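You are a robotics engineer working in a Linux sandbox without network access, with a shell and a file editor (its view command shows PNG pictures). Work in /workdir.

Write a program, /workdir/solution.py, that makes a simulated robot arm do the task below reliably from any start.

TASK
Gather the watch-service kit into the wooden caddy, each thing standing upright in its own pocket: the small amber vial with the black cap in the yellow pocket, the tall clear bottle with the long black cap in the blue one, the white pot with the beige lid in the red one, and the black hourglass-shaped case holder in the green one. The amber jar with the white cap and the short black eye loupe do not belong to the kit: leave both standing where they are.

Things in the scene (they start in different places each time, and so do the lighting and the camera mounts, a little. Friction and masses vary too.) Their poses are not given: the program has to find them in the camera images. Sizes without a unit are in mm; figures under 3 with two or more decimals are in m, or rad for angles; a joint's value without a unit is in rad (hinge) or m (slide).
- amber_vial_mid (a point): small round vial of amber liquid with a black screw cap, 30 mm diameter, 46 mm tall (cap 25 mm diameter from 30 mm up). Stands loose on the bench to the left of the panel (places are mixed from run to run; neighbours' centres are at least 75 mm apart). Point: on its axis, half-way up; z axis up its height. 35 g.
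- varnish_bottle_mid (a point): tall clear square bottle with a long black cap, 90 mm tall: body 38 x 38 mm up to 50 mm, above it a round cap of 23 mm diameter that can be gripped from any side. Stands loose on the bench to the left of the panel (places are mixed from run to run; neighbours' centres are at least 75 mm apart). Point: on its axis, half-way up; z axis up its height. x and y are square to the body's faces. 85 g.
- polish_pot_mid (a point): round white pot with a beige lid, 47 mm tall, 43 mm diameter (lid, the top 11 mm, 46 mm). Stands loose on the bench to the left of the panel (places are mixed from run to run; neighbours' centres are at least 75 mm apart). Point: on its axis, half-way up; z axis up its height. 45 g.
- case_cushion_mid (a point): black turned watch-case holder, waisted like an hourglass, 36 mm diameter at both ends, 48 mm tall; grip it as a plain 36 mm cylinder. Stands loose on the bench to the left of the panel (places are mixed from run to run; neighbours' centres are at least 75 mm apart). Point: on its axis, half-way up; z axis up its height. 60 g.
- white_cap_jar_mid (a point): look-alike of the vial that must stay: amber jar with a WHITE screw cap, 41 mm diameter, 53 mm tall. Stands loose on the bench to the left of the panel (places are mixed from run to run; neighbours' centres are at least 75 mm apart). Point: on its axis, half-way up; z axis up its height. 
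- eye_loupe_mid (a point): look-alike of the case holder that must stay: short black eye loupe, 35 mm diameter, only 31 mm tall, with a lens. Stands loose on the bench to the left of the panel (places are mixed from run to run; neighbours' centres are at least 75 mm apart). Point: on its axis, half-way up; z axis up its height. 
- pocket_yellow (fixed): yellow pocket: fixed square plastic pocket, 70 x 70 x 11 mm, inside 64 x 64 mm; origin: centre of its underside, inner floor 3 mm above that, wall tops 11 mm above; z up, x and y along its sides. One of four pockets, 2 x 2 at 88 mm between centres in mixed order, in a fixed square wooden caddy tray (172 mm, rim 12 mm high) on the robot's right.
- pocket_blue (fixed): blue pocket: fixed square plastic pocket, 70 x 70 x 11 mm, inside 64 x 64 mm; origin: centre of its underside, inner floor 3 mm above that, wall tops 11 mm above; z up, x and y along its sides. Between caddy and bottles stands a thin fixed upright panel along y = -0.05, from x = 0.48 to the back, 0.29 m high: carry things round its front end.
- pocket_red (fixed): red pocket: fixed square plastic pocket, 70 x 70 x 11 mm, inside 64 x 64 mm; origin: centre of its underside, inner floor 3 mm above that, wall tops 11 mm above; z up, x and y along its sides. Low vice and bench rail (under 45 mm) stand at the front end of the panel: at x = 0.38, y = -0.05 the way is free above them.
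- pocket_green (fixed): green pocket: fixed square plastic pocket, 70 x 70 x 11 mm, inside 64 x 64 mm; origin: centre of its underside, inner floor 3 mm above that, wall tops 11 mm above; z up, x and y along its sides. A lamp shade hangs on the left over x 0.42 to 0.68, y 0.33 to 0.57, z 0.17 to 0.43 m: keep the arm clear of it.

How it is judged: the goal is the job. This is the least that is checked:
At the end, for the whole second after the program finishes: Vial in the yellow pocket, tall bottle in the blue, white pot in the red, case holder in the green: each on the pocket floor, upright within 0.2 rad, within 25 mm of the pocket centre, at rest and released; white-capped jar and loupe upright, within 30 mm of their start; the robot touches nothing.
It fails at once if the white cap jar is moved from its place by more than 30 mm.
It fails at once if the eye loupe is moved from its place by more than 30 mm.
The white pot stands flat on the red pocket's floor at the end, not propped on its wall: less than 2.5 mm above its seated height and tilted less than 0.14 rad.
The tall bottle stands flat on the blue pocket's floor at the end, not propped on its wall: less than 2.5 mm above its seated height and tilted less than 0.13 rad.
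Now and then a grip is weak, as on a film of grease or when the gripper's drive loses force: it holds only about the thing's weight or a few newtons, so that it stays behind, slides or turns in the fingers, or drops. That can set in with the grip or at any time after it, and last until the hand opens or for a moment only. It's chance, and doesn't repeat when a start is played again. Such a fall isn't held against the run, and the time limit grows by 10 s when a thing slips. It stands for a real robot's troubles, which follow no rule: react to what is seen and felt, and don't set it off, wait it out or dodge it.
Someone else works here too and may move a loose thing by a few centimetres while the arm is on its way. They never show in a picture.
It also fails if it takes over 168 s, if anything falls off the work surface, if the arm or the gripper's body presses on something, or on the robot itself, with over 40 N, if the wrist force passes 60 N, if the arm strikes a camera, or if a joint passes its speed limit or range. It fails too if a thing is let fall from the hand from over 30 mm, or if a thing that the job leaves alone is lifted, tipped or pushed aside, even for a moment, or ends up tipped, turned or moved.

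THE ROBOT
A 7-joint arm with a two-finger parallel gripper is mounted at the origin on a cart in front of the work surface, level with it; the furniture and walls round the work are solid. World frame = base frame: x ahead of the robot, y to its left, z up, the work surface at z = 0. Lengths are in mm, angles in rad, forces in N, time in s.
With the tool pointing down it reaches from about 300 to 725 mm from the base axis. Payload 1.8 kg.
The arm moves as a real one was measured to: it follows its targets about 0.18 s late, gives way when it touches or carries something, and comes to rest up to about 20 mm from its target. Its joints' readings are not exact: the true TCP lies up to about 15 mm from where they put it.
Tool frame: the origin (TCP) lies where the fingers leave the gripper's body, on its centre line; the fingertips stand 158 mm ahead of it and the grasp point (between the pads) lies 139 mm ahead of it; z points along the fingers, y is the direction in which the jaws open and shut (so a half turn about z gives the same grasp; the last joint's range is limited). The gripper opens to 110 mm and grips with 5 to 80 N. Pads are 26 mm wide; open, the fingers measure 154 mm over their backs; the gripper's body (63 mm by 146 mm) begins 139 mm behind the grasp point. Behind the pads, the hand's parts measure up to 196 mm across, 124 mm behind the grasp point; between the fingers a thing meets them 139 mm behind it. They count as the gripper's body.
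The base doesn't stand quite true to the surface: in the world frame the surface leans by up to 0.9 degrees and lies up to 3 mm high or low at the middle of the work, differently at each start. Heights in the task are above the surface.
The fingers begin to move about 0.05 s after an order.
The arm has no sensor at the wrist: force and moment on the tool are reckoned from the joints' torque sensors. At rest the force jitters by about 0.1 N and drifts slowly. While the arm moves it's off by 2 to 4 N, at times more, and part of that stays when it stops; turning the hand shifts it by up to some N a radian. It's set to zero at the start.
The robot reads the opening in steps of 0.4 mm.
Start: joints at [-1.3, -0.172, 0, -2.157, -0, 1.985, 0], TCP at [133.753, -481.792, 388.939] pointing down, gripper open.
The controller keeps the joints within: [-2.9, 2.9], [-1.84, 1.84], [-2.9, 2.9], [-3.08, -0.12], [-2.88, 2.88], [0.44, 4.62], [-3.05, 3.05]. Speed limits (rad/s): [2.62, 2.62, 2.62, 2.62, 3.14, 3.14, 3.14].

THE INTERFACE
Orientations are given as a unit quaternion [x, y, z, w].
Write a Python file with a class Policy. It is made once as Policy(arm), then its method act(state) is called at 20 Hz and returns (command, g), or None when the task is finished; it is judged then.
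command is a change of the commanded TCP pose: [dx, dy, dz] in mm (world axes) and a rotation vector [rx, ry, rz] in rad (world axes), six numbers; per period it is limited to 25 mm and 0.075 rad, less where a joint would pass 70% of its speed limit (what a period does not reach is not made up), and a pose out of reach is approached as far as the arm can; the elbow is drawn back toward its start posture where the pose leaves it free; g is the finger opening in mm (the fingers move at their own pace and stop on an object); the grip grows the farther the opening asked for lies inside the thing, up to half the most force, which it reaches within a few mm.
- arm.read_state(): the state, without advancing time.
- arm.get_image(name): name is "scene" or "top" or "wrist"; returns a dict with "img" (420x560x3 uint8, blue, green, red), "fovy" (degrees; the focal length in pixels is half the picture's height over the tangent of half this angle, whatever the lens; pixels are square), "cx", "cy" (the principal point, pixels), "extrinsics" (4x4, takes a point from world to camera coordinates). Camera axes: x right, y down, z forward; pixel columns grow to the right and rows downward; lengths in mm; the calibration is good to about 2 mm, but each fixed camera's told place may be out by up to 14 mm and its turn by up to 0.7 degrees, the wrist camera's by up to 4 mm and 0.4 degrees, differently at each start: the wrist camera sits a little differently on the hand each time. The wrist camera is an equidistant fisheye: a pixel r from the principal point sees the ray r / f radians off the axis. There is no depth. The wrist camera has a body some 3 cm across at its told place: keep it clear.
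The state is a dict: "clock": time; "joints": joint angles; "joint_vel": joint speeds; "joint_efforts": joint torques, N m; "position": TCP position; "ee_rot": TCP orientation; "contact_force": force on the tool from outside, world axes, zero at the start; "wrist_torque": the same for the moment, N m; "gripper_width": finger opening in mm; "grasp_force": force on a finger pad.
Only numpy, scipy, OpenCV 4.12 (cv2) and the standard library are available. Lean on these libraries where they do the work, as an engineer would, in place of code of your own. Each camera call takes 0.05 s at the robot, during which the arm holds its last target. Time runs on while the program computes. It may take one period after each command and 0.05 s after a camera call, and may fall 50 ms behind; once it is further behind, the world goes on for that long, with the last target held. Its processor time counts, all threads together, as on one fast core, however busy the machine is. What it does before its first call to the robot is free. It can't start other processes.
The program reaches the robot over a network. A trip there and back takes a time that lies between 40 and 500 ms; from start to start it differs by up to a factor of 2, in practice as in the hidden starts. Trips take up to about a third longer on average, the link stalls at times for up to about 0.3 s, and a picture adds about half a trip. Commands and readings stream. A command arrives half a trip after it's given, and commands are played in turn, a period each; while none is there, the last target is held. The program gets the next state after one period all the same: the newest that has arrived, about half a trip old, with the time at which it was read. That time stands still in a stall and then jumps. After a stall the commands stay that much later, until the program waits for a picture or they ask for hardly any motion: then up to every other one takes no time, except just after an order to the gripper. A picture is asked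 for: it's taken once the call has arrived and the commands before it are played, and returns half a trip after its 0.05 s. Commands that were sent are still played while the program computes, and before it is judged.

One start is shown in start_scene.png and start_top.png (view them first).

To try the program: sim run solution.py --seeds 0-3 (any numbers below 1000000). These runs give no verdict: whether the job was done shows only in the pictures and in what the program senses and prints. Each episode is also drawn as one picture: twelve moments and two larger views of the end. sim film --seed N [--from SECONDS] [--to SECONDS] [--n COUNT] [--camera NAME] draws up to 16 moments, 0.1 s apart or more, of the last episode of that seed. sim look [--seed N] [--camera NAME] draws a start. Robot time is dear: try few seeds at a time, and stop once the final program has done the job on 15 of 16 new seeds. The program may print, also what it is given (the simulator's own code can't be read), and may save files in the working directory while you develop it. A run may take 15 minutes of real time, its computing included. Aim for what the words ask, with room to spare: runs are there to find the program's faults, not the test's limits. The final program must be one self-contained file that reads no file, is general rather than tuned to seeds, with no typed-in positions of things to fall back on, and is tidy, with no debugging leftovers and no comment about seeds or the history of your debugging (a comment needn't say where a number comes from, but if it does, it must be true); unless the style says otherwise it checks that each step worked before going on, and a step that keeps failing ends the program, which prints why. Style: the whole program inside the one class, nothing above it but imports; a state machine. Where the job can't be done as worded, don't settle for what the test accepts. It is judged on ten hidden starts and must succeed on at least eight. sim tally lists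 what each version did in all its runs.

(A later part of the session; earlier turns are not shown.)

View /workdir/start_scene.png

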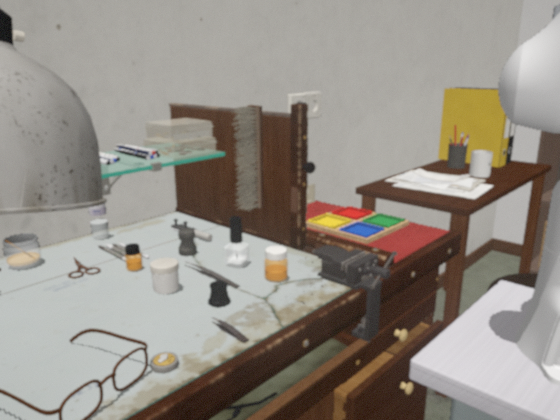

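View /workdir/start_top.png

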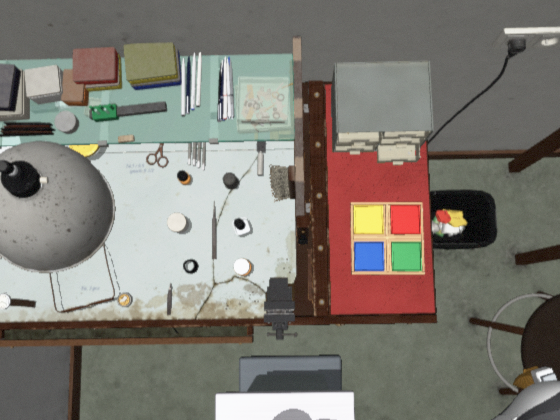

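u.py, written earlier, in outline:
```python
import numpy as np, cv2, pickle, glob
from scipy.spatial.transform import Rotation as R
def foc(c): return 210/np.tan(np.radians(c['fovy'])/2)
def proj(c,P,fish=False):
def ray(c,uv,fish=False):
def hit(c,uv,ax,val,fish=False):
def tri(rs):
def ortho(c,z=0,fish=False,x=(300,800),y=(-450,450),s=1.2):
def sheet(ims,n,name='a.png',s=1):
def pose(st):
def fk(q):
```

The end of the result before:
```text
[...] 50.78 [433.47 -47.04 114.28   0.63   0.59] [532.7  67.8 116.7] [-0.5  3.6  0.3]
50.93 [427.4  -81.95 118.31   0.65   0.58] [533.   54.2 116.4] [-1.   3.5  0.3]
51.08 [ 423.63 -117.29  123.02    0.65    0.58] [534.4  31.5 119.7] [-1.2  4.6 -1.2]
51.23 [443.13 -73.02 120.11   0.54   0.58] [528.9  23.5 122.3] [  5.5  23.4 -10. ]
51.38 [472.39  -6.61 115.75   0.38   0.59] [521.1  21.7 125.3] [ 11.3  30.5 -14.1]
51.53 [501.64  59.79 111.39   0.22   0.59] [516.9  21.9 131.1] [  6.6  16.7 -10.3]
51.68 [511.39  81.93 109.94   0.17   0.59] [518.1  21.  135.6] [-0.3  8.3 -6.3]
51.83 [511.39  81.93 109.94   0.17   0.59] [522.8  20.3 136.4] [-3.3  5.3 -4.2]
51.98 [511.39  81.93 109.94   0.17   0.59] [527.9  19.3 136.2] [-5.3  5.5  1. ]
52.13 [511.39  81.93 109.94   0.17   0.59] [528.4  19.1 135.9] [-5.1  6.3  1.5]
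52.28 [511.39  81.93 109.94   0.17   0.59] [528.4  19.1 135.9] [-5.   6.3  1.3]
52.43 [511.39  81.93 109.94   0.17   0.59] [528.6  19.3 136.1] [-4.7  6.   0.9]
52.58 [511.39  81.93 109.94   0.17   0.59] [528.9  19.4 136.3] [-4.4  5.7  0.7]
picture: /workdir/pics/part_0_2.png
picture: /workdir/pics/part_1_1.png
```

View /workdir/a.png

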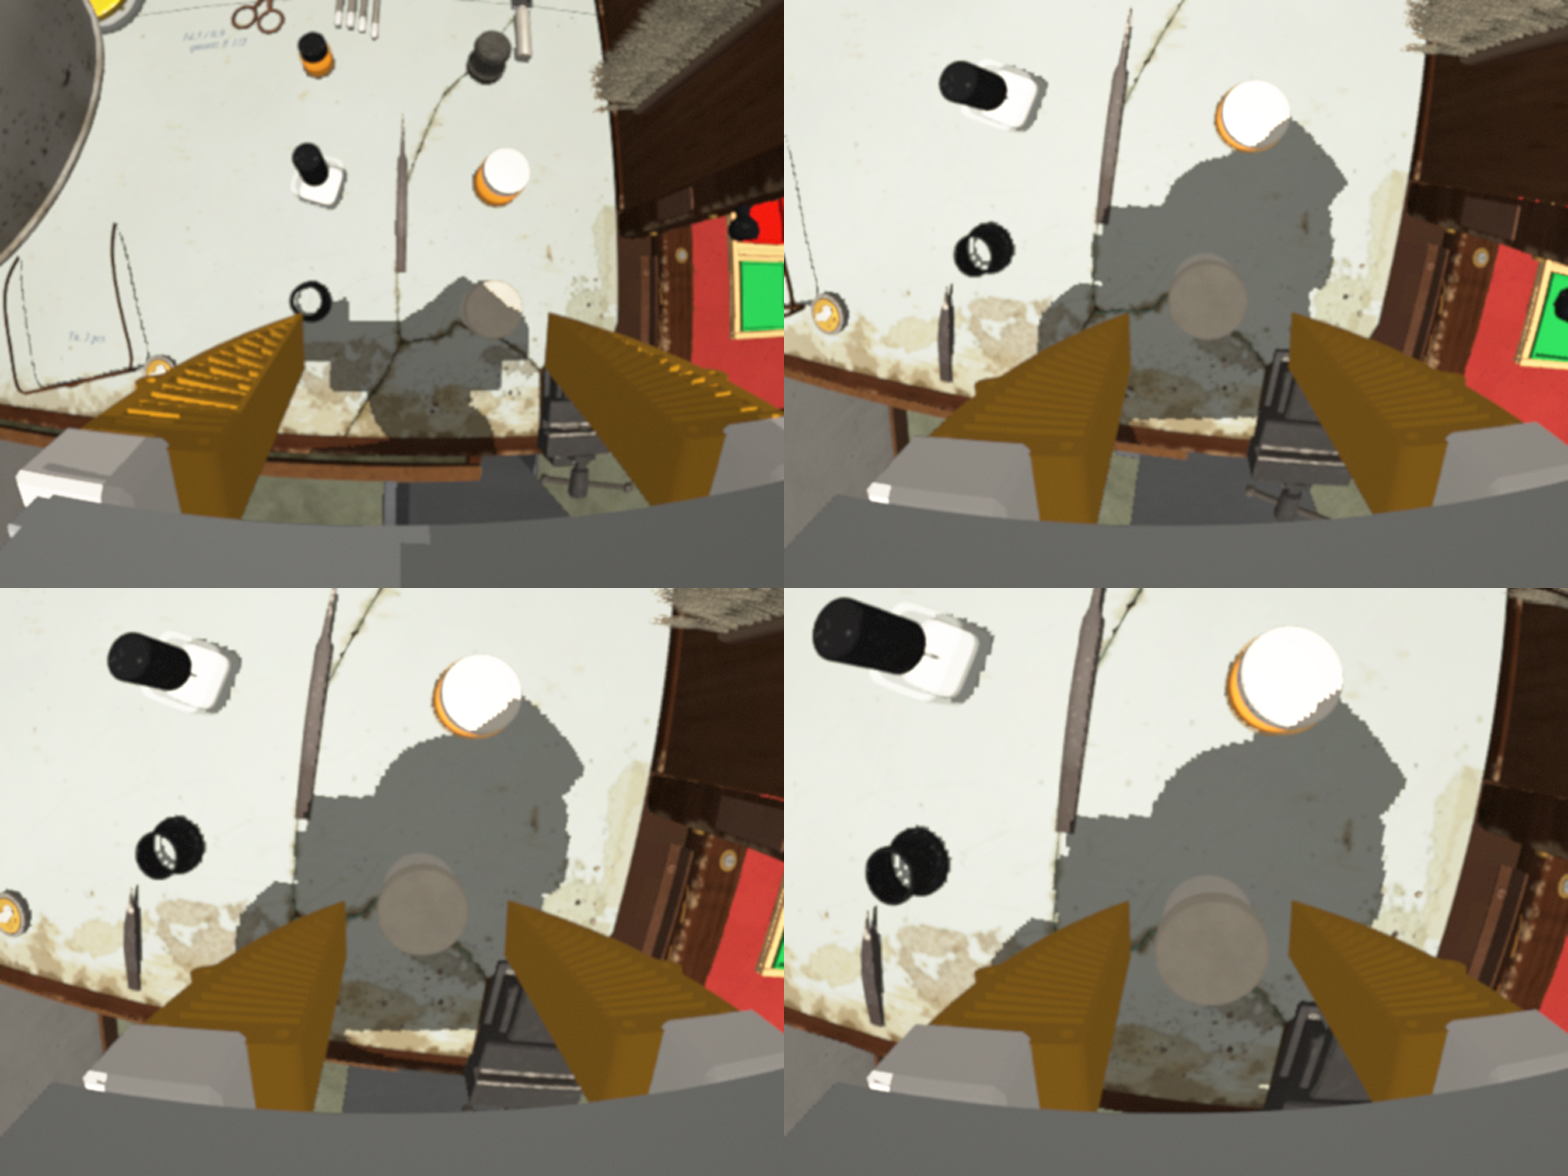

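```bash
cd /workdir; for t in 1361 1363; do grep -E " pic " d/r_*$t.txt | sed 's/F \[[^]]*\]//' | tr -s ' '; done; grep -A16 "^72.45 ==" d/r_*1361.txt
cat > ik.py <<'E'
from u import *
DH=[(0,333,0),(0,0,-1),(0,316,1),(82.5,0,1),(-82.5,384,-1),(0,0,1),(88,0,1)]
def fkj(q):
    T=np.eye(4);zs=[];ps=[]
    for (a,d,al),t in zip(DH,q):
        ca,sa,c,s=float(al==0),al,np.cos(t),np.sin(t)
        T=T@np.array([[c,-s,0,a],[s*ca,c*ca,-sa,-d*sa],[s*sa,c*sa,ca,d*ca],[0,0,0,1]]);zs.append(T[:3,2]);ps.append(T[:3,3])
    p=T[:3,3]+190.5*T[:3,2];zs=np.array(zs)
    return p,T[:3,:3],np.vstack([np.cross(zs,p-ps).T/1000,zs.T])
Q0=np.array([-1.3,-.172,0,-2.157,0,1.985,0])
def simq(tg,k,W=np.ones(7),cap=9):
    q=Q0.copy();out=[]
    for P,Rm in tg:
        for it in range(2):
            p,r,J=fkj(q);e=np.r_[(P-p)/1000,R.from_matrix(Rm@r.T).as_rotvec()];Ji=J.T@np.linalg.inv(J@J.T+1e-6*np.eye(6))
            q=q+Ji@e
            if it==0:
                n=(np.eye(7)-Ji@J)@(k*W*(Q0-q));q=q+n*min(1,cap/(abs(n).max()+1e-12))
        out.append(q)
    return np.array(out)
if __name__=='__main__':
  for f in ('d/p1*','d/p2*'):
    log,pics=pickle.load(open(glob.glob(f)[0],'rb'))
    tg=[(p,R.from_quat(q).as_matrix()) for st,p,q,g in log];Q=np.array([l[0]['joints'] for l in log])
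    for k in (0,.005,.01,.02,.03,.05,.08,.12,.2):
        print(k,[ (cap,np.sqrt(((simq(tg,k,cap=cap)[:-6]-Q[6:])**2).mean()).round(3)) for cap in (.003,.005,.01,9)])
    print(Q[60:400:8,:3].T.round(2))
E
python3 ik.py
```

```text
0.00 pic 0 pose [ 133.75 -481.79 249.94 -1.3 0. ] err [-0.14 0.52 -4.82] q [-1.3 -0.16 0. -2.16 0. 1.99 -0. ]
3.64 pic 3 pose [ 500.9 -216. 150. 0. 0. ] err [-4.98 6.07 -0.15] q [-0.67 0.06 0.26 -2.15 -0.01 2.19 -0.38]
6.66 pic 4 pose [415. 150. 220. 0. 0.3] err [-1.97 -0.3 3.46] q [-0.03 -0.63 0.43 -2.67 0.22 2.35 0.21]
8.96 pic 5 pose [433.74 213.28 133.38 -0.15 0.1 ] err [-5.79 -3.19 -0.81] q [ 0.09 -0.17 0.39 -2.48 0.03 2.38 0.6 ]
10.16 pic 6 pose [437.82 211.66 90.85 -0.15 0.1 ] err [1.24 0.75 0.38] q [ 0.18 -0.05 0.29 -2.48 -0.05 2.49 0.65]
11.60 pic 7 pose [442.64 211.63 38.45 -0.15 0.1 ] err [1.75 0.65 2.19] q [ 0.27 0.08 0.19 -2.49 -0.13 2.62 0.7 ]
13.22 pic 8 pose [444.39 212.28 58.63 -0.15 0.1 ] err [ 7.94 2.55 -4.59] q [ 0.35 0.05 0.11 -2.49 -0.13 2.62 0.7 ]
17.07 pic 9 pose [ 505.55 -296.43 73.38 0. 0.08] err [-4.05 1.68 -1.42] q [-0.19 0.25 -0.36 -2.16 0.18 2.44 -0.66]
18.05 pic 10 pose [ 504.9 -294.93 51.21 0. 0.08] err [-2.28 4.34 1.76] q [-0.28 0.28 -0.26 -2.15 0.18 2.47 -0.66]
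18.82 pic 11 pose [ 504.75 -294.55 51.13 0. 0.08] err [1.22 0.63 2.54] q [-0.34 0.29 -0.21 -2.14 0.17 2.47 -0.66]
21.76 pic 12 pose [ 500.64 -293.93 111.85 0. 0.08] err [ 8.66 -1.56 1.82] q [-0.47 0.17 -0.08 -2.13 0.09 2.38 -0.62]
24.79 pic 13 pose [534.41 92.49 136.22 -0.75 0.2 ] err [-2.57 0.34 -2.18] q [-0.24 -0.01 0.48 -2.32 -0.22 2.41 1.13]
25.98 pic 14 pose [540.67 84.52 92.51 -0.75 0.2 ] err [-3.45 -2.02 1.06] q [-0.11 0.09 0.33 -2.32 -0.29 2.47 1.17]
27.41 pic 15 pose [548.08 77.7 40.49 -0.75 0.2 ] err [-1.81 -0.36 1.92] q [ 0.02 0.21 0.17 -2.31 -0.36 2.59 1.23]
29.12 pic 16 pose [546.27 77.35 60.41 -0.75 0.2 ] err [11.21 2.28 -5.21] q [ 0.11 0.19 0.08 -2.3 -0.34 2.59 1.23]
32.79 pic 17 pose [ 582.46 -199.06 74.94 0. 0.18] err [-5.38 0.75 -2.33] q [-0.08 0.26 -0.27 -2.17 0.21 2.57 -0.49]
33.74 pic 18 pose [ 585.07 -197.01 60.12 0. 0.18] err [-2.26 4.32 2.51] q [-0.14 0.29 -0.2 -2.15 0.21 2.57 -0.49]
34.52 pic 19 pose [ 584.95 -195.04 63.2 0. 0.18] err [ 1.33 -0.3 1.49] q [-0.19 0.29 -0.16 -2.14 0.2 2.57 -0.49]
38.00 pic 20 pose [ 573.49 -195.34 114.62 0. 0.18] err [10.7 -1.46 1.89] q [-0.31 0.17 -0.04 -2.16 0.13 2.51 -0.46]
41.42 pic 21 pose [529.67 220.25 133.77 0.75 0.3 ] err [-6.87 -1.75 -0.53] q [ 0.14 -0.03 0.21 -2.41 0.26 2.63 -0.6 ]
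42.65 pic 22 pose [539.1 227.74 88.77 0.75 0.3 ] err [-0.03 -0.22 -0.71] q [ 0.21 0.11 0.16 -2.37 0.25 2.73 -0.6 ]
44.03 pic 23 pose [550.4 238.79 39.14 0.75 0.3 ] err [-0.44 -0.69 1.52] q [ 0.24 0.25 0.15 -2.33 0.25 2.83 -0.6 ]
45.90 pic 24 pose [549.96 238.1 58.66 0.75 0.3 ] err [10.99 2.88 -4.02] q [ 0.26 0.24 0.13 -2.32 0.25 2.83 -0.6 ]
49.77 pic 25 pose [ 495.55 -207.15 79.76 0.75 0.28] err [-6.27 0.92 -0.71] q [-0.18 0.1 -0.32 -2.36 0.46 2.47 -1.6 ]
50.82 pic 26 pose [ 492.52 -207.38 54.53 0.75 0.28] err [-2.53 4.22 0.03] q [-0.27 0.15 -0.22 -2.34 0.5 2.5 -1.64]
51.59 pic 27 pose [ 492.74 -206.88 53.87 0.75 0.28] err [2.17 0.07 3.17] q [-0.33 0.16 -0.17 -2.33 0.5 2.5 -1.64]
54.98 pic 28 pose [ 480.02 -220.68 112.38 0.75 0.28] err [ 9.47 -1.61 2.04] q [-0.51 0.03 -0.03 -2.33 0.42 2.41 -1.62]
58.37 pic 29 pose [608.32 107.56 177.44 -0.6 0.6 ] err [-4.41 3.23 -0.02] q [-1.25 -0.39 1.55 -2.36 -0.15 2.71 1.08]
59.70 pic 30 pose [629.99 92.82 131.92 -0.6 0.6 ] err [-6.09 -3.98 2.13] q [-1.57 -0.45 1.84 -2.32 -0.1 2.79 1.07]
61.17 pic 31 pose [651.18 77.87 82.39 -0.6 0.6 ] err [-0.44 -0.87 2.36] q [-1.82 -0.58 2.07 -2.26 0.06 2.89 0.97]
62.75 pic 32 pose [650.73 77.01 102.76 -0.6 0.6 ] err [ 7.07 2.17 -3.56] q [-1.78 -0.58 2.03 -2.25 0.12 2.89 0.91]
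67.72 pic 33 pose [ 589.46 -285.05 123.7 1.2 0.58] err [ 18.42 8.25 -10.32] q [-0.37 0.61 -0.37 -1.55 0.8 1.83 -2.16]
68.81 pic 34 pose [ 585.04 -286.61 100.78 1.2 0.58] err [ 3.79 -5.14 2.3 ] q [-0.54 0.59 -0.2 -1.58 0.71 1.87 -2.16]
69.64 pic 35 pose [ 585.15 -286.94 100.7 1.2 0.58] err [1.48 2.3 0.61] q [-0.61 0.57 -0.1 -1.61 0.66 1.91 -2.16]
74.12 pic 36 pose [ 572.78 -320.29 151.91 1.2 0.58] err [23.26 5.71 -3.19] q [-0.85 0.57 0.15 -1.51 0.51 1.88 -2.05]
76.79 pic 37 pose [ 559.35 -350.15 174.17 0. 0. ] err [14.95 5.42 -5.26] q [-0.5 0.38 -0.03 -1.66 -0.01 2.07 -0.48]
78.68 pic 38 pose [ 574.81 -281.33 173.75 0. 0.1 ] err [12.36 -2.08 -1.85] q [-0.45 0.27 0. -1.84 -0.01 2.19 -0.4 ]
79.92 pic 39 pose [ 579.44 -281.88 127.96 0. 0.1 ] err [-0.36 2.67 -0.37] q [-0.45 0.29 0. -1.93 -0.01 2.3 -0.4 ]
81.30 pic 40 pose [ 585.19 -280.36 76.48 0. 0.1 ] err [-1.7 -0.62 -0.06] q [-0.45 0.37 0. -1.94 -0.01 2.41 -0.4 ]
82.87 pic 41 pose [ 583.5 -280.97 94.42 0. 0.1 ] err [ 5.02 -2.26 -5.83] q [-0.45 0.36 0. -1.94 -0.01 2.41 -0.4 ]
84.99 pic 42 pose [ 582.97 -289.05 107.45 0. 0.08] err [ 9.96 3.32 -5.37] q [-0.45 0.38 0. -1.85 -0.01 2.3 -0.39]
85.87 pic 43 pose [ 589.32 -286.99 92.78 0. 0.08] err [2.56 1.03 3.86] q [-0.45 0.38 0. -1.86 -0.01 2.32 -0.39]
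86.67 pic 44 pose [ 589.46 -287.84 92.12 0. 0.08] err [0.13 0.15 0.24] q [-0.45 0.39 -0. -1.87 -0.01 2.33 -0.39]
90.72 pic 45 pose [ 583.88 -287.69 138.74 0. 0.08] err [17.49 -2.21 -2.69] q [-0.45 0.34 -0. -1.84 -0.01 2.28 -0.39]
92.71 pic 46 pose [ 510.1 -248.42 140. 0. 0. ] err [15.68 2.02 -2.16] q [-0.43 0.17 -0. -2.04 -0.03 2.21 -0.36]
94.66 pic 47 pose [ 520.51 -248.17 180. 0. 0. ] err [15.7 1.77 -1. ] q [-0.42 0.14 -0. -1.98 -0.03 2.13 -0.35]
0.00 pic 0 pose [ 133.75 -481.79 249.94 -1.3 0. ] err [-0.13 0.52 -4.83] q [-1.3 -0.16 0. -2.16 -0. 1.99 0. ]
3.74 pic 3 pose [ 491.9 -245. 150. 0. 0. ] err [-4.67 6.49 -0.18] q [-0.71 0.07 0.25 -2.14 -0.01 2.19 -0.44]
6.71 pic 4 pose [415. 150. 220. 0. 0.3] err [-1.98 -0.27 3.1 ] q [-0.05 -0.63 0.44 -2.67 0.23 2.34 0.21]
9.30 pic 5 pose [469.41 93.92 131.08 -0.15 0. ] err [-2.31 0.22 -1.59] q [-0.02 -0.1 0.22 -2.41 0.05 2.3 0.3 ]
10.57 pic 6 pose [466.8 93.92 85.59 -0.15 0. ] err [-0.3 0.55 2.87] q [ 0.03 -0.02 0.16 -2.43 0.03 2.39 0.31]
12.14 pic 7 pose [466.4 94.68 31.97 -0.15 0. ] err [ 0.09 -0.33 1.25] q [ 0.09 0.1 0.1 -2.46 0. 2.54 0.33]
13.88 pic 8 pose [466.49 94.35 51.22 -0.15 0. ] err [ 7.99 0.63 -5.47] q [ 0.13 0.08 0.07 -2.46 0. 2.54 0.33]
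17.07 pic 9 pose [ 475.3 -214.16 68.2 0. -0.02] err [-7.23 1.95 -0.34] q [-0.2 0.14 -0.22 -2.28 0.01 2.38 -0.41]
18.12 pic 10 pose [ 475.67 -210.76 48.28 0. -0.02] err [-0.79 0.64 1.43] q [-0.24 0.19 -0.16 -2.27 0.01 2.42 -0.41]
22.27 pic 11 pose [ 476.53 -210.11 101.35 0. -0.02] err [8.13 0.63 1.04] q [-0.35 0.09 -0.06 -2.25 0.01 2.33 -0.41]
25.68 pic 12 pose [441.48 227.62 132.45 -1.05 0. ] err [-6.77 -3.48 0.09] q [ 0.03 -0.06 0.43 -2.34 0.05 2.26 1.47]
26.98 pic 13 pose [442.94 227.86 88.75 -1.05 0. ] err [1.93 1.58 0.08] q [ 0.16 0.05 0.31 -2.34 -0. 2.37 1.51]
28.47 pic 14 pose [442.46 228.62 34.93 -1.05 0. ] err [2.13 0.78 2.13] q [ 0.27 0.15 0.2 -2.37 -0.03 2.5 1.53]
30.20 pic 15 pose [444.59 229.4 55.06 -1.05 0. ] err [ 7.68 0.46 -6.35] q [ 0.35 0.13 0.12 -2.37 -0.03 2.5 1.53]
34.68 pic 16 pose [ 467.62 -298.42 71.12 0.45 -0.01] err [-4.83 2.83 -1.43] q [-0.27 0.21 -0.29 -2.19 0.05 2.38 -1.03]
35.79 pic 17 pose [ 466.41 -297.86 47.29 0.45 -0.01] err [-2.65 2.81 1.28] q [-0.35 0.26 -0.21 -2.18 0.05 2.4 -1.03]
36.64 pic 18 pose [ 466.05 -297.71 46.63 0.45 -0.01] err [1.81 1.07 2.49] q [-0.39 0.26 -0.17 -2.17 0.05 2.4 -1.03]
40.00 pic 19 pose [ 468.73 -296.22 103.69 0.45 -0.01] err [ 7.94 -0.41 0.99] q [-0.49 0.16 -0.07 -2.14 0.01 2.31 -1.03]
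43.62 pic 20 pose [624.27 117.18 132.08 -0.6 0.6 ] err [-17.44 -2.25 1.56] q [-1.51 -0.38 1.82 -2.35 -0.26 2.76 1.21]
45.02 pic 21 pose [639.07 107.47 87.96 -0.6 0.6 ] err [-1.09 -3.06 2.06] q [-1.76 -0.54 2.05 -2.27 -0.03 2.85 1.06]
46.53 pic 22 pose [660.51 93.27 41.2 -0.6 0.6 ] err [-0.19 -0.17 1.65] q [-1.93 -0.67 2.21 -2.2 0.12 2.93 0.96]
48.48 pic 23 pose [660.33 93.11 60.85 -0.6 0.6 ] err [ 7.92 2.39 -3.47] q [-1.89 -0.67 2.17 -2.19 0.18 2.93 0.9 ]
72.45 == state_release bottle 20.03 39.98
74.12 pic 36 pose [ 572.78 -320.29  151.91    1.2     0.58] err [23.26  5.71 -3.19] F [-3.21  8.2   1.71] q [-0.85  0.57  0.15 -1.51  0.51  1.88 -2.05]
74.12 caddy True [ 536.54 -249.86   -7.17    0.1 ]
74.12 track bottle [ 581.52 -281.13   45.17] 0.42 1.00
74.12 track vial [ 489.89 -309.19   25.45] 0.00 0.00
74.12 track pot [ 492.87 -212.33   29.12] 0.86 0.00
74.12 track holder [ 578.49 -198.86   21.89] 0.76 -10.00
74.12 track bottle [ 559.36 -350.07   33.17] 0.58 -11.00
74.12 track vial [ 448.5  -261.3    29.45] 0.15 4.00
74.12 seated bottle [-31.75 -58.11  44.33]
74.12 == state_approach bottle 49.14 0.00
74.12 path [ 559.35 -350.15  174.17    0.      0.  ] room 51.00 crowd 0.00 zmax 185.32 cpu 0.09
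76.79 pic 37 pose [ 559.35 -350.15  174.17    0.      0.  ] err [14.95  5.42 -5.26] F [3.97 6.93 0.02] q [-0.5   0.38 -0.03 -1.66 -0.01  2.07 -0.48]
76.79 track bottle [ 566.79 -343.76   74.17] 0.09 30.00
76.79 track vial [ 489.89 -309.19   25.45] 0.00 0.00
76.79 track pot [ 483.84 -197.5    -3.88] 0.20 -33.00
76.79 track holder [ 582.11 -199.06   25.29] 0.87 -5.00
0 [(0.003, np.float64(0.448)), (0.005, np.float64(0.448)), (0.01, np.float64(0.448)), (9, np.float64(0.448))]
0.005 [(0.003, np.float64(0.413)), (0.005, np.float64(0.413)), (0.01, np.float64(0.413)), (9, np.float64(0.413))]
0.01 [(0.003, np.float64(0.396)), (0.005, np.float64(0.396)), (0.01, np.float64(0.396)), (9, np.float64(0.396))]
0.02 [(0.003, np.float64(0.384)), (0.005, np.float64(0.384)), (0.01, np.float64(0.384)), (9, np.float64(0.384))]
0.03 [(0.003, np.float64(0.38)), (0.005, np.float64(0.38)), (0.01, np.float64(0.38)), (9, np.float64(0.38))]
0.05 [(0.003, np.float64(0.376)), (0.005, np.float64(0.377)), (0.01, np.float64(0.377)), (9, np.float64(0.377))]
0.08 [(0.003, np.float64(0.375)), (0.005, np.float64(0.375)), (0.01, np.float64(0.376)), (9, np.float64(0.376))]
0.12 [(0.003, np.float64(0.374)), (0.005, np.float64(0.375)), (0.01, np.float64(0.376)), (9, np.float64(0.376))]
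0.2 [(0.003, np.float64(0.374)), (0.005, np.float64(0.374)), (0.01, np.float64(0.376)), (9, np.float64(0.376))]
[[-0.72 -0.69 -0.65 -0.63 -0.6  -0.58 -0.56 -0.55 -0.54 -0.53 -0.53 -0.52 -0.51 -0.51 -0.5  -0.43 -0.34 -0.3  -0.28 -0.25 -0.22 -0.14 -0.05 -0.01
   0.03  0.07  0.09  0.13  0.16  0.18  0.19  0.21  0.2   0.2   0.2   0.21  0.22  0.22  0.22  0.22  0.22  0.31  0.43]
 [-0.04 -0.04 -0.04  0.01  0.18  0.19  0.19  0.19  0.12 -0.01 -0.07 -0.08 -0.08 -0.08 -0.08 -0.15 -0.29 -0.32 -0.32 -0.32 -0.32 -0.33 -0.32 -0.29
  -0.29 -0.28 -0.28 -0.32 -0.36 -0.37 -0.37 -0.37 -0.23 -0.04 -0.04 -0.04 -0.06 -0.2  -0.22 -0.22 -0.22 -0.22 -0.22]
 [ 0.25  0.21  0.18  0.17  0.15  0.13  0.11  0.1   0.09  0.08  0.07  0.06  0.05  0.05  0.04  0.08  0.16  0.17  0.15  0.12  0.12  0.22  0.31  0.31
   0.27  0.23  0.21  0.2   0.2   0.18  0.17  0.15  0.13  0.11  0.11  0.09  0.07  0.01  0.01  0.01  0.01  0.03  0.07]]
0 [(0.003, np.float64(0.71)), (0.005, np.float64(0.71)), (0.01, np.float64(0.71)), (9, np.float64(0.71))]
0.005 [(0.003, np.float64(0.377)), (0.005, np.float64(0.377)), (0.01, np.float64(0.377)), (9, np.float64(0.377))]
0.01 [(0.003, np.float64(0.342)), (0.005, np.float64(0.341)), (0.01, np.float64(0.341)), (9, np.float64(0.341))]
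0.02 [(0.003, np.float64(0.325)), (0.005, np.float64(0.323)), (0.01, np.float64(0.323)), (9, np.float64(0.323))]
0.03 [(0.003, np.float64(0.32)), (0.005, np.float64(0.318)), (0.01, np.float64(0.318)), (9, np.float64(0.318))]
0.05 [(0.003, np.float64(0.317)), (0.005, np.float64(0.316)), (0.01, np.float64(0.315)), (9, np.float64(0.315))]
0.08 [(0.003, np.float64(0.316)), (0.005, np.float64(0.315)), (0.01, np.float64(0.314)), (9, np.float64(0.314))]
0.12 [(0.003, np.float64(0.315)), (0.005, np.float64(0.314)), (0.01, np.float64(0.314)), (9, np.float64(0.313))]
0.2 [(0.003, np.float64(0.315)), (0.005, np.float64(0.314)), (0.01, np.float64(0.313)), (9, np.float64(0.313))]
[[-0.68 -0.65 -0.62 -0.58 -0.56 -0.54 -0.52 -0.5  -0.49 -0.48 -0.47 -0.46 -0.45 -0.45 -0.44 -0.44 -0.43 -0.43 -0.43 -0.42 -0.42 -0.42 -0.42 -0.42
  -0.42 -0.45 -0.46 -0.46 -0.46 -0.46 -0.4  -0.25 -0.11 -0.01  0.03  0.08  0.12  0.13  0.12  0.14  0.17  0.19  0.21]
 [ 0.08  0.1   0.1   0.1   0.14  0.22  0.22  0.22  0.22  0.22  0.22  0.23  0.24  0.25  0.26  0.26  0.26  0.26  0.26  0.26  0.16  0.01  0.01  0.01
   0.   -0.22 -0.36 -0.36 -0.36 -0.36 -0.43 -0.52 -0.54 -0.52 -0.49 -0.48 -0.47 -0.41 -0.13 -0.08 -0.08 -0.08  0.05]
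 [ 0.28  0.25  0.22  0.19  0.17  0.14  0.12  0.1   0.1   0.08  0.07  0.07  0.06  0.05  0.05  0.04  0.04  0.04  0.03  0.03  0.02  0.02  0.02  0.02
   0.01 -0.05 -0.07 -0.07 -0.06 -0.03  0.07  0.21  0.35  0.4   0.39  0.34  0.3   0.28  0.28  0.26  0.23  0.2   0.17]]
```

```bash
cd /workdir; cat > ik2.py <<'E'
from ik import *
for f in ('d/p1*','d/p2*'):
    log,pics=pickle.load(open(glob.glob(f)[0],'rb'))
    tg=[(p,R.from_quat(q).as_matrix()) for st,p,q,g in log];Q=np.array([l[0]['joints'] for l in log])
    for k in (.02,.03,.04,.05,.06,.08,.1):
        print(k,[ (cap,np.sqrt(((simq(tg,k,np.eye(7)[2],cap=cap)[:-5]-Q[5:])**2).mean()).round(4)) for cap in (.003,.005,.01,9)])
    S=simq(tg,.05,np.eye(7)[2]);print((Q[5:]-S[:-5])[70::25])
E
python3 ik2.py; python3 -c "
from u import *
rec,log=load('1361')
for l in [l for l in log if 62.7<l[0]<69.7][::4]: print(round(l[0],2),l[2].round(2),l[3].round(1),l[4].round(1))
sheet([rec[i]['shot']['img'] for i in (35,36,37,38,46,47)],3)"
```

View /workdir/a.png

```text
0.02 [(0.003, np.float64(0.064)), (0.005, np.float64(0.0604)), (0.01, np.float64(0.0604)), (9, np.float64(0.0604))]
0.03 [(0.003, np.float64(0.0372)), (0.005, np.float64(0.0294)), (0.01, np.float64(0.0294)), (9, np.float64(0.0294))]
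0.04 [(0.003, np.float64(0.0293)), (0.005, np.float64(0.0264)), (0.01, np.float64(0.0266)), (9, np.float64(0.0266))]
0.05 [(0.003, np.float64(0.0281)), (0.005, np.float64(0.0316)), (0.01, np.float64(0.0334)), (9, np.float64(0.0334))]
0.06 [(0.003, np.float64(0.0288)), (0.005, np.float64(0.0368)), (0.01, np.float64(0.0405)), (9, np.float64(0.0405))]
0.08 [(0.003, np.float64(0.0308)), (0.005, np.float64(0.0447)), (0.01, np.float64(0.0512)), (9, np.float64(0.0512))]
0.1 [(0.003, np.float64(0.0324)), (0.005, np.float64(0.0498)), (0.01, np.float64(0.0585)), (9, np.float64(0.0585))]
[[-0.051 -0.001  0.051 -0.014  0.014 -0.003  0.009]
 [-0.056  0.022  0.055  0.001  0.004  0.004 -0.018]
 [-0.047  0.059  0.048 -0.008 -0.012  0.064 -0.003]
 [-0.037  0.003  0.039 -0.02  -0.013  0.032  0.012]
 [-0.034  0.056  0.013  0.051 -0.015 -0.026 -0.027]
 [-0.029  0.028  0.024  0.024  0.001 -0.022 -0.023]
 [-0.021  0.036 -0.014  0.027  0.02  -0.02  -0.054]
 [-0.047 -0.006  0.037 -0.018  0.027  0.001 -0.034]
 [-0.057  0.071  0.047  0.098  0.033 -0.052 -0.044]
 [-0.061  0.032  0.059  0.021  0.048 -0.01  -0.05 ]
 [-0.059  0.016  0.059 -0.005  0.024  0.001 -0.03 ]
 [-0.055  0.095  0.063  0.067 -0.025  0.05   0.035]
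 [-0.032  0.032  0.031  0.01  -0.013  0.025  0.017]
 [-0.019  0.01   0.021 -0.013 -0.011  0.025  0.031]
 [-0.03   0.012  0.028 -0.011 -0.005  0.025 -0.012]
 [ 0.001  0.053 -0.002  0.024 -0.014  0.027 -0.071]
 [-0.04   0.041  0.037  0.014  0.005  0.026 -0.029]
 [-0.041  0.039  0.037  0.013  0.027  0.025 -0.037]
 [-0.034  0.037  0.031  0.01   0.024  0.025 -0.035]
 [-0.045  0.005  0.036 -0.018  0.016  0.036 -0.024]]
0.02 [(0.003, np.float64(0.064)), (0.005, np.float64(0.0558)), (0.01, np.float64(0.0558)), (9, np.float64(0.0558))]
0.03 [(0.003, np.float64(0.0499)), (0.005, np.float64(0.03)), (0.01, np.float64(0.0299)), (9, np.float64(0.0299))]
0.04 [(0.003, np.float64(0.0458)), (0.005, np.float64(0.0255)), (0.01, np.float64(0.0256)), (9, np.float64(0.0256))]
0.05 [(0.003, np.float64(0.0445)), (0.005, np.float64(0.0269)), (0.01, np.float64(0.0301)), (9, np.float64(0.0301))]
0.06 [(0.003, np.float64(0.0443)), (0.005, np.float64(0.0286)), (0.01, np.float64(0.036)), (9, np.float64(0.036))]
0.08 [(0.003, np.float64(0.0447)), (0.005, np.float64(0.0314)), (0.01, np.float64(0.0457)), (9, np.float64(0.0457))]
0.1 [(0.003, np.float64(0.0453)), (0.005, np.float64(0.0333)), (0.01, np.float64(0.0517)), (9, np.float64(0.0527))]
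[[-0.066  0.003  0.067 -0.011 -0.002 -0.004  0.019]
 [-0.058  0.025  0.059  0.01  -0.003 -0.01   0.013]
 [-0.048  0.019  0.048  0.011 -0.014 -0.013  0.02 ]
 [-0.037  0.011  0.038  0.014 -0.019 -0.021  0.024]
 [-0.03   0.007  0.031  0.015 -0.022 -0.026  0.026]
 [-0.024 -0.016  0.026  0.014 -0.024 -0.046  0.028]
 [-0.017  0.037  0.02   0.005 -0.02   0.039  0.026]
 [-0.015  0.031  0.02   0.021 -0.02   0.011  0.027]
 [ 0.019  0.022 -0.017  0.016 -0.024 -0.018  0.028]
 [-0.013  0.082 -0.029  0.05  -0.025 -0.003 -0.039]
 [-0.021 -0.017  0.012 -0.023  0.013  0.001 -0.039]
 [-0.043 -0.003  0.041 -0.009  0.036 -0.008 -0.043]
 [-0.071  0.014  0.068 -0.003  0.027  0.    -0.036]
 [-0.071  0.02   0.065  0.     0.007 -0.005 -0.023]
 [-0.047  0.019  0.044  0.005  0.002 -0.009 -0.02 ]
 [-0.025  0.006  0.023  0.007  0.015 -0.019 -0.029]
 [-0.002 -0.005  0.003  0.006  0.026 -0.028 -0.036]
 [ 0.021 -0.021 -0.017  0.003  0.033 -0.039 -0.04 ]
 [ 0.023  0.018 -0.03   0.004 -0.027  0.022  0.027]
 [ 0.01   0.004 -0.01  -0.02  -0.024  0.039  0.027]
 [ 0.023  0.056  0.011  0.034 -0.02   0.027  0.051]
 [ 0.029  0.037 -0.028  0.014 -0.01   0.026  0.013]
 [ 0.003  0.008 -0.002 -0.007  0.02  -0.004 -0.028]
 [-0.006  0.03   0.011  0.027  0.032 -0.014 -0.07 ]
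 [ 0.037  0.041 -0.038  0.02   0.019  0.026 -0.026]
 [ 0.024 -0.027 -0.037 -0.051  0.025  0.04  -0.012]]
62.96 [656.82  81.24 102.61  -0.59   0.6 ] [657.8  79.3  99.2] [ 0.7  4.6 -0.1]
63.16 [650.73  88.34 115.45  -0.55   0.6 ] [658.   79.6  99.9] [ 0.9  5.2 -0.8]
63.36 [632.17  96.36 135.09  -0.43   0.6 ] [660.4  82.7 109. ] [0.7 4.8 0. ]
63.56 [608.21  99.71 150.94  -0.28   0.6 ] [654.5  88.8 130.2] [ 0.5  5.3 -0. ]
63.76 [583.19  99.5  163.03  -0.14   0.6 ] [636.4  93.1 160. ] [0.2 7.6 1.2]
63.96 [557.74  96.59 172.59   0.01   0.59] [610.   92.8 181. ] [-1.6  6.4  1.8]
64.16 [532.16  90.99 180.03   0.16   0.59] [583.6  93.6 179.7] [-0.4  6.6  2.7]
64.36 [506.79  82.07 185.29   0.31   0.59] [561.2  93.4 174.6] [-1.1  6.2  3. ]
64.56 [482.36  67.62 187.44   0.46   0.59] [543.1  88.1 174.5] [-1.   7.8  0.5]
64.76 [460.44  44.03 184.56   0.59   0.59] [525.6  70.2 176.9] [-1.3  8.9  1.2]
64.96 [443.47   8.91 175.33   0.69   0.59] [501.9  47.3 176.3] [-0.6  8.   1.4]
65.16 [429.65 -33.75 164.02   0.72   0.59] [478.9  17.8 172.8] [-1.   8.9  0.4]
65.36 [413.22 -76.59 161.84   0.72   0.59] [461.5 -16.7 163.9] [-1.4  8.5  1.5]
65.56 [ 415.2  -112.82  166.45    0.7     0.59] [442.4 -57.7 152.2] [-2.8  7.5  0.9]
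65.76 [ 439.1  -152.11  171.04    0.71    0.59] [429.3 -93.9 152.5] [-3.1  7.3  0.1]
65.95 [ 470.39 -187.34  173.55    0.73    0.58] [ 436.6 -123.8  165.8] [-3.2  6.7  0.2]
66.16 [ 503.64 -219.76  174.28    0.76    0.58] [ 461.3 -159.7  177.4] [-2.9  7.7  3.2]
66.36 [ 536.82 -249.09  172.58    0.83    0.58] [ 491.7 -191.4  181.2] [-3.4  7.1  1.9]
66.56 [ 565.26 -271.63  166.41    0.94    0.58] [ 526.7 -222.   184.4] [-1.2  8.4  1.1]
66.76 [ 583.26 -283.08  152.71    1.09    0.58] [ 560.7 -249.9  181.4] [-2.8  8.8  1.8]
66.96 [ 589.02 -285.08  133.86    1.19    0.58] [ 586.3 -267.1  166.4] [-3.8  5.3  1.7]
67.16 [ 589.46 -285.05  123.7     1.2     0.58] [ 604.  -274.4  142.8] [-1.7  6.9  2.7]
67.36 [ 589.46 -285.05  123.7     1.2     0.58] [ 608.5 -277.   118.3] [-2.   6.6 -0.5]
67.56 [ 607.28 -277.06  113.04    1.2     0.58] [ 608.  -277.3  113.8] [-4.6  6.9  1.1]
67.99 [ 596.46 -281.71  107.08    1.2     0.58] [ 607.9 -278.1  114.1] [-3.   7.8  1. ]
68.19 [ 585.64 -286.35  101.11    1.2     0.58] [ 604.9 -278.6  112.5] [-1.8  9.5  1.1]
68.39 [ 585.04 -286.61  100.78    1.2     0.58] [ 595.4 -288.2  106.5] [-2.4  7.2  0.8]
68.59 [ 585.04 -286.61  100.78    1.2     0.58] [ 588.5 -292.7  102.8] [-2.9  6.2  1.4]
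69.03 [ 585.45 -287.33  100.89    1.2     0.58] [ 590.2 -289.4  104.7] [-4.8  5.9  1.5]
69.22 [ 585.15 -286.94  100.7     1.2     0.58] [ 589.5 -288.6  103.3] [-4.9  5.7  3. ]
69.42 [ 585.15 -286.94  100.7     1.2     0.58] [ 587.3 -285.4  101.2] [-5.4  5.8  3. ]
```

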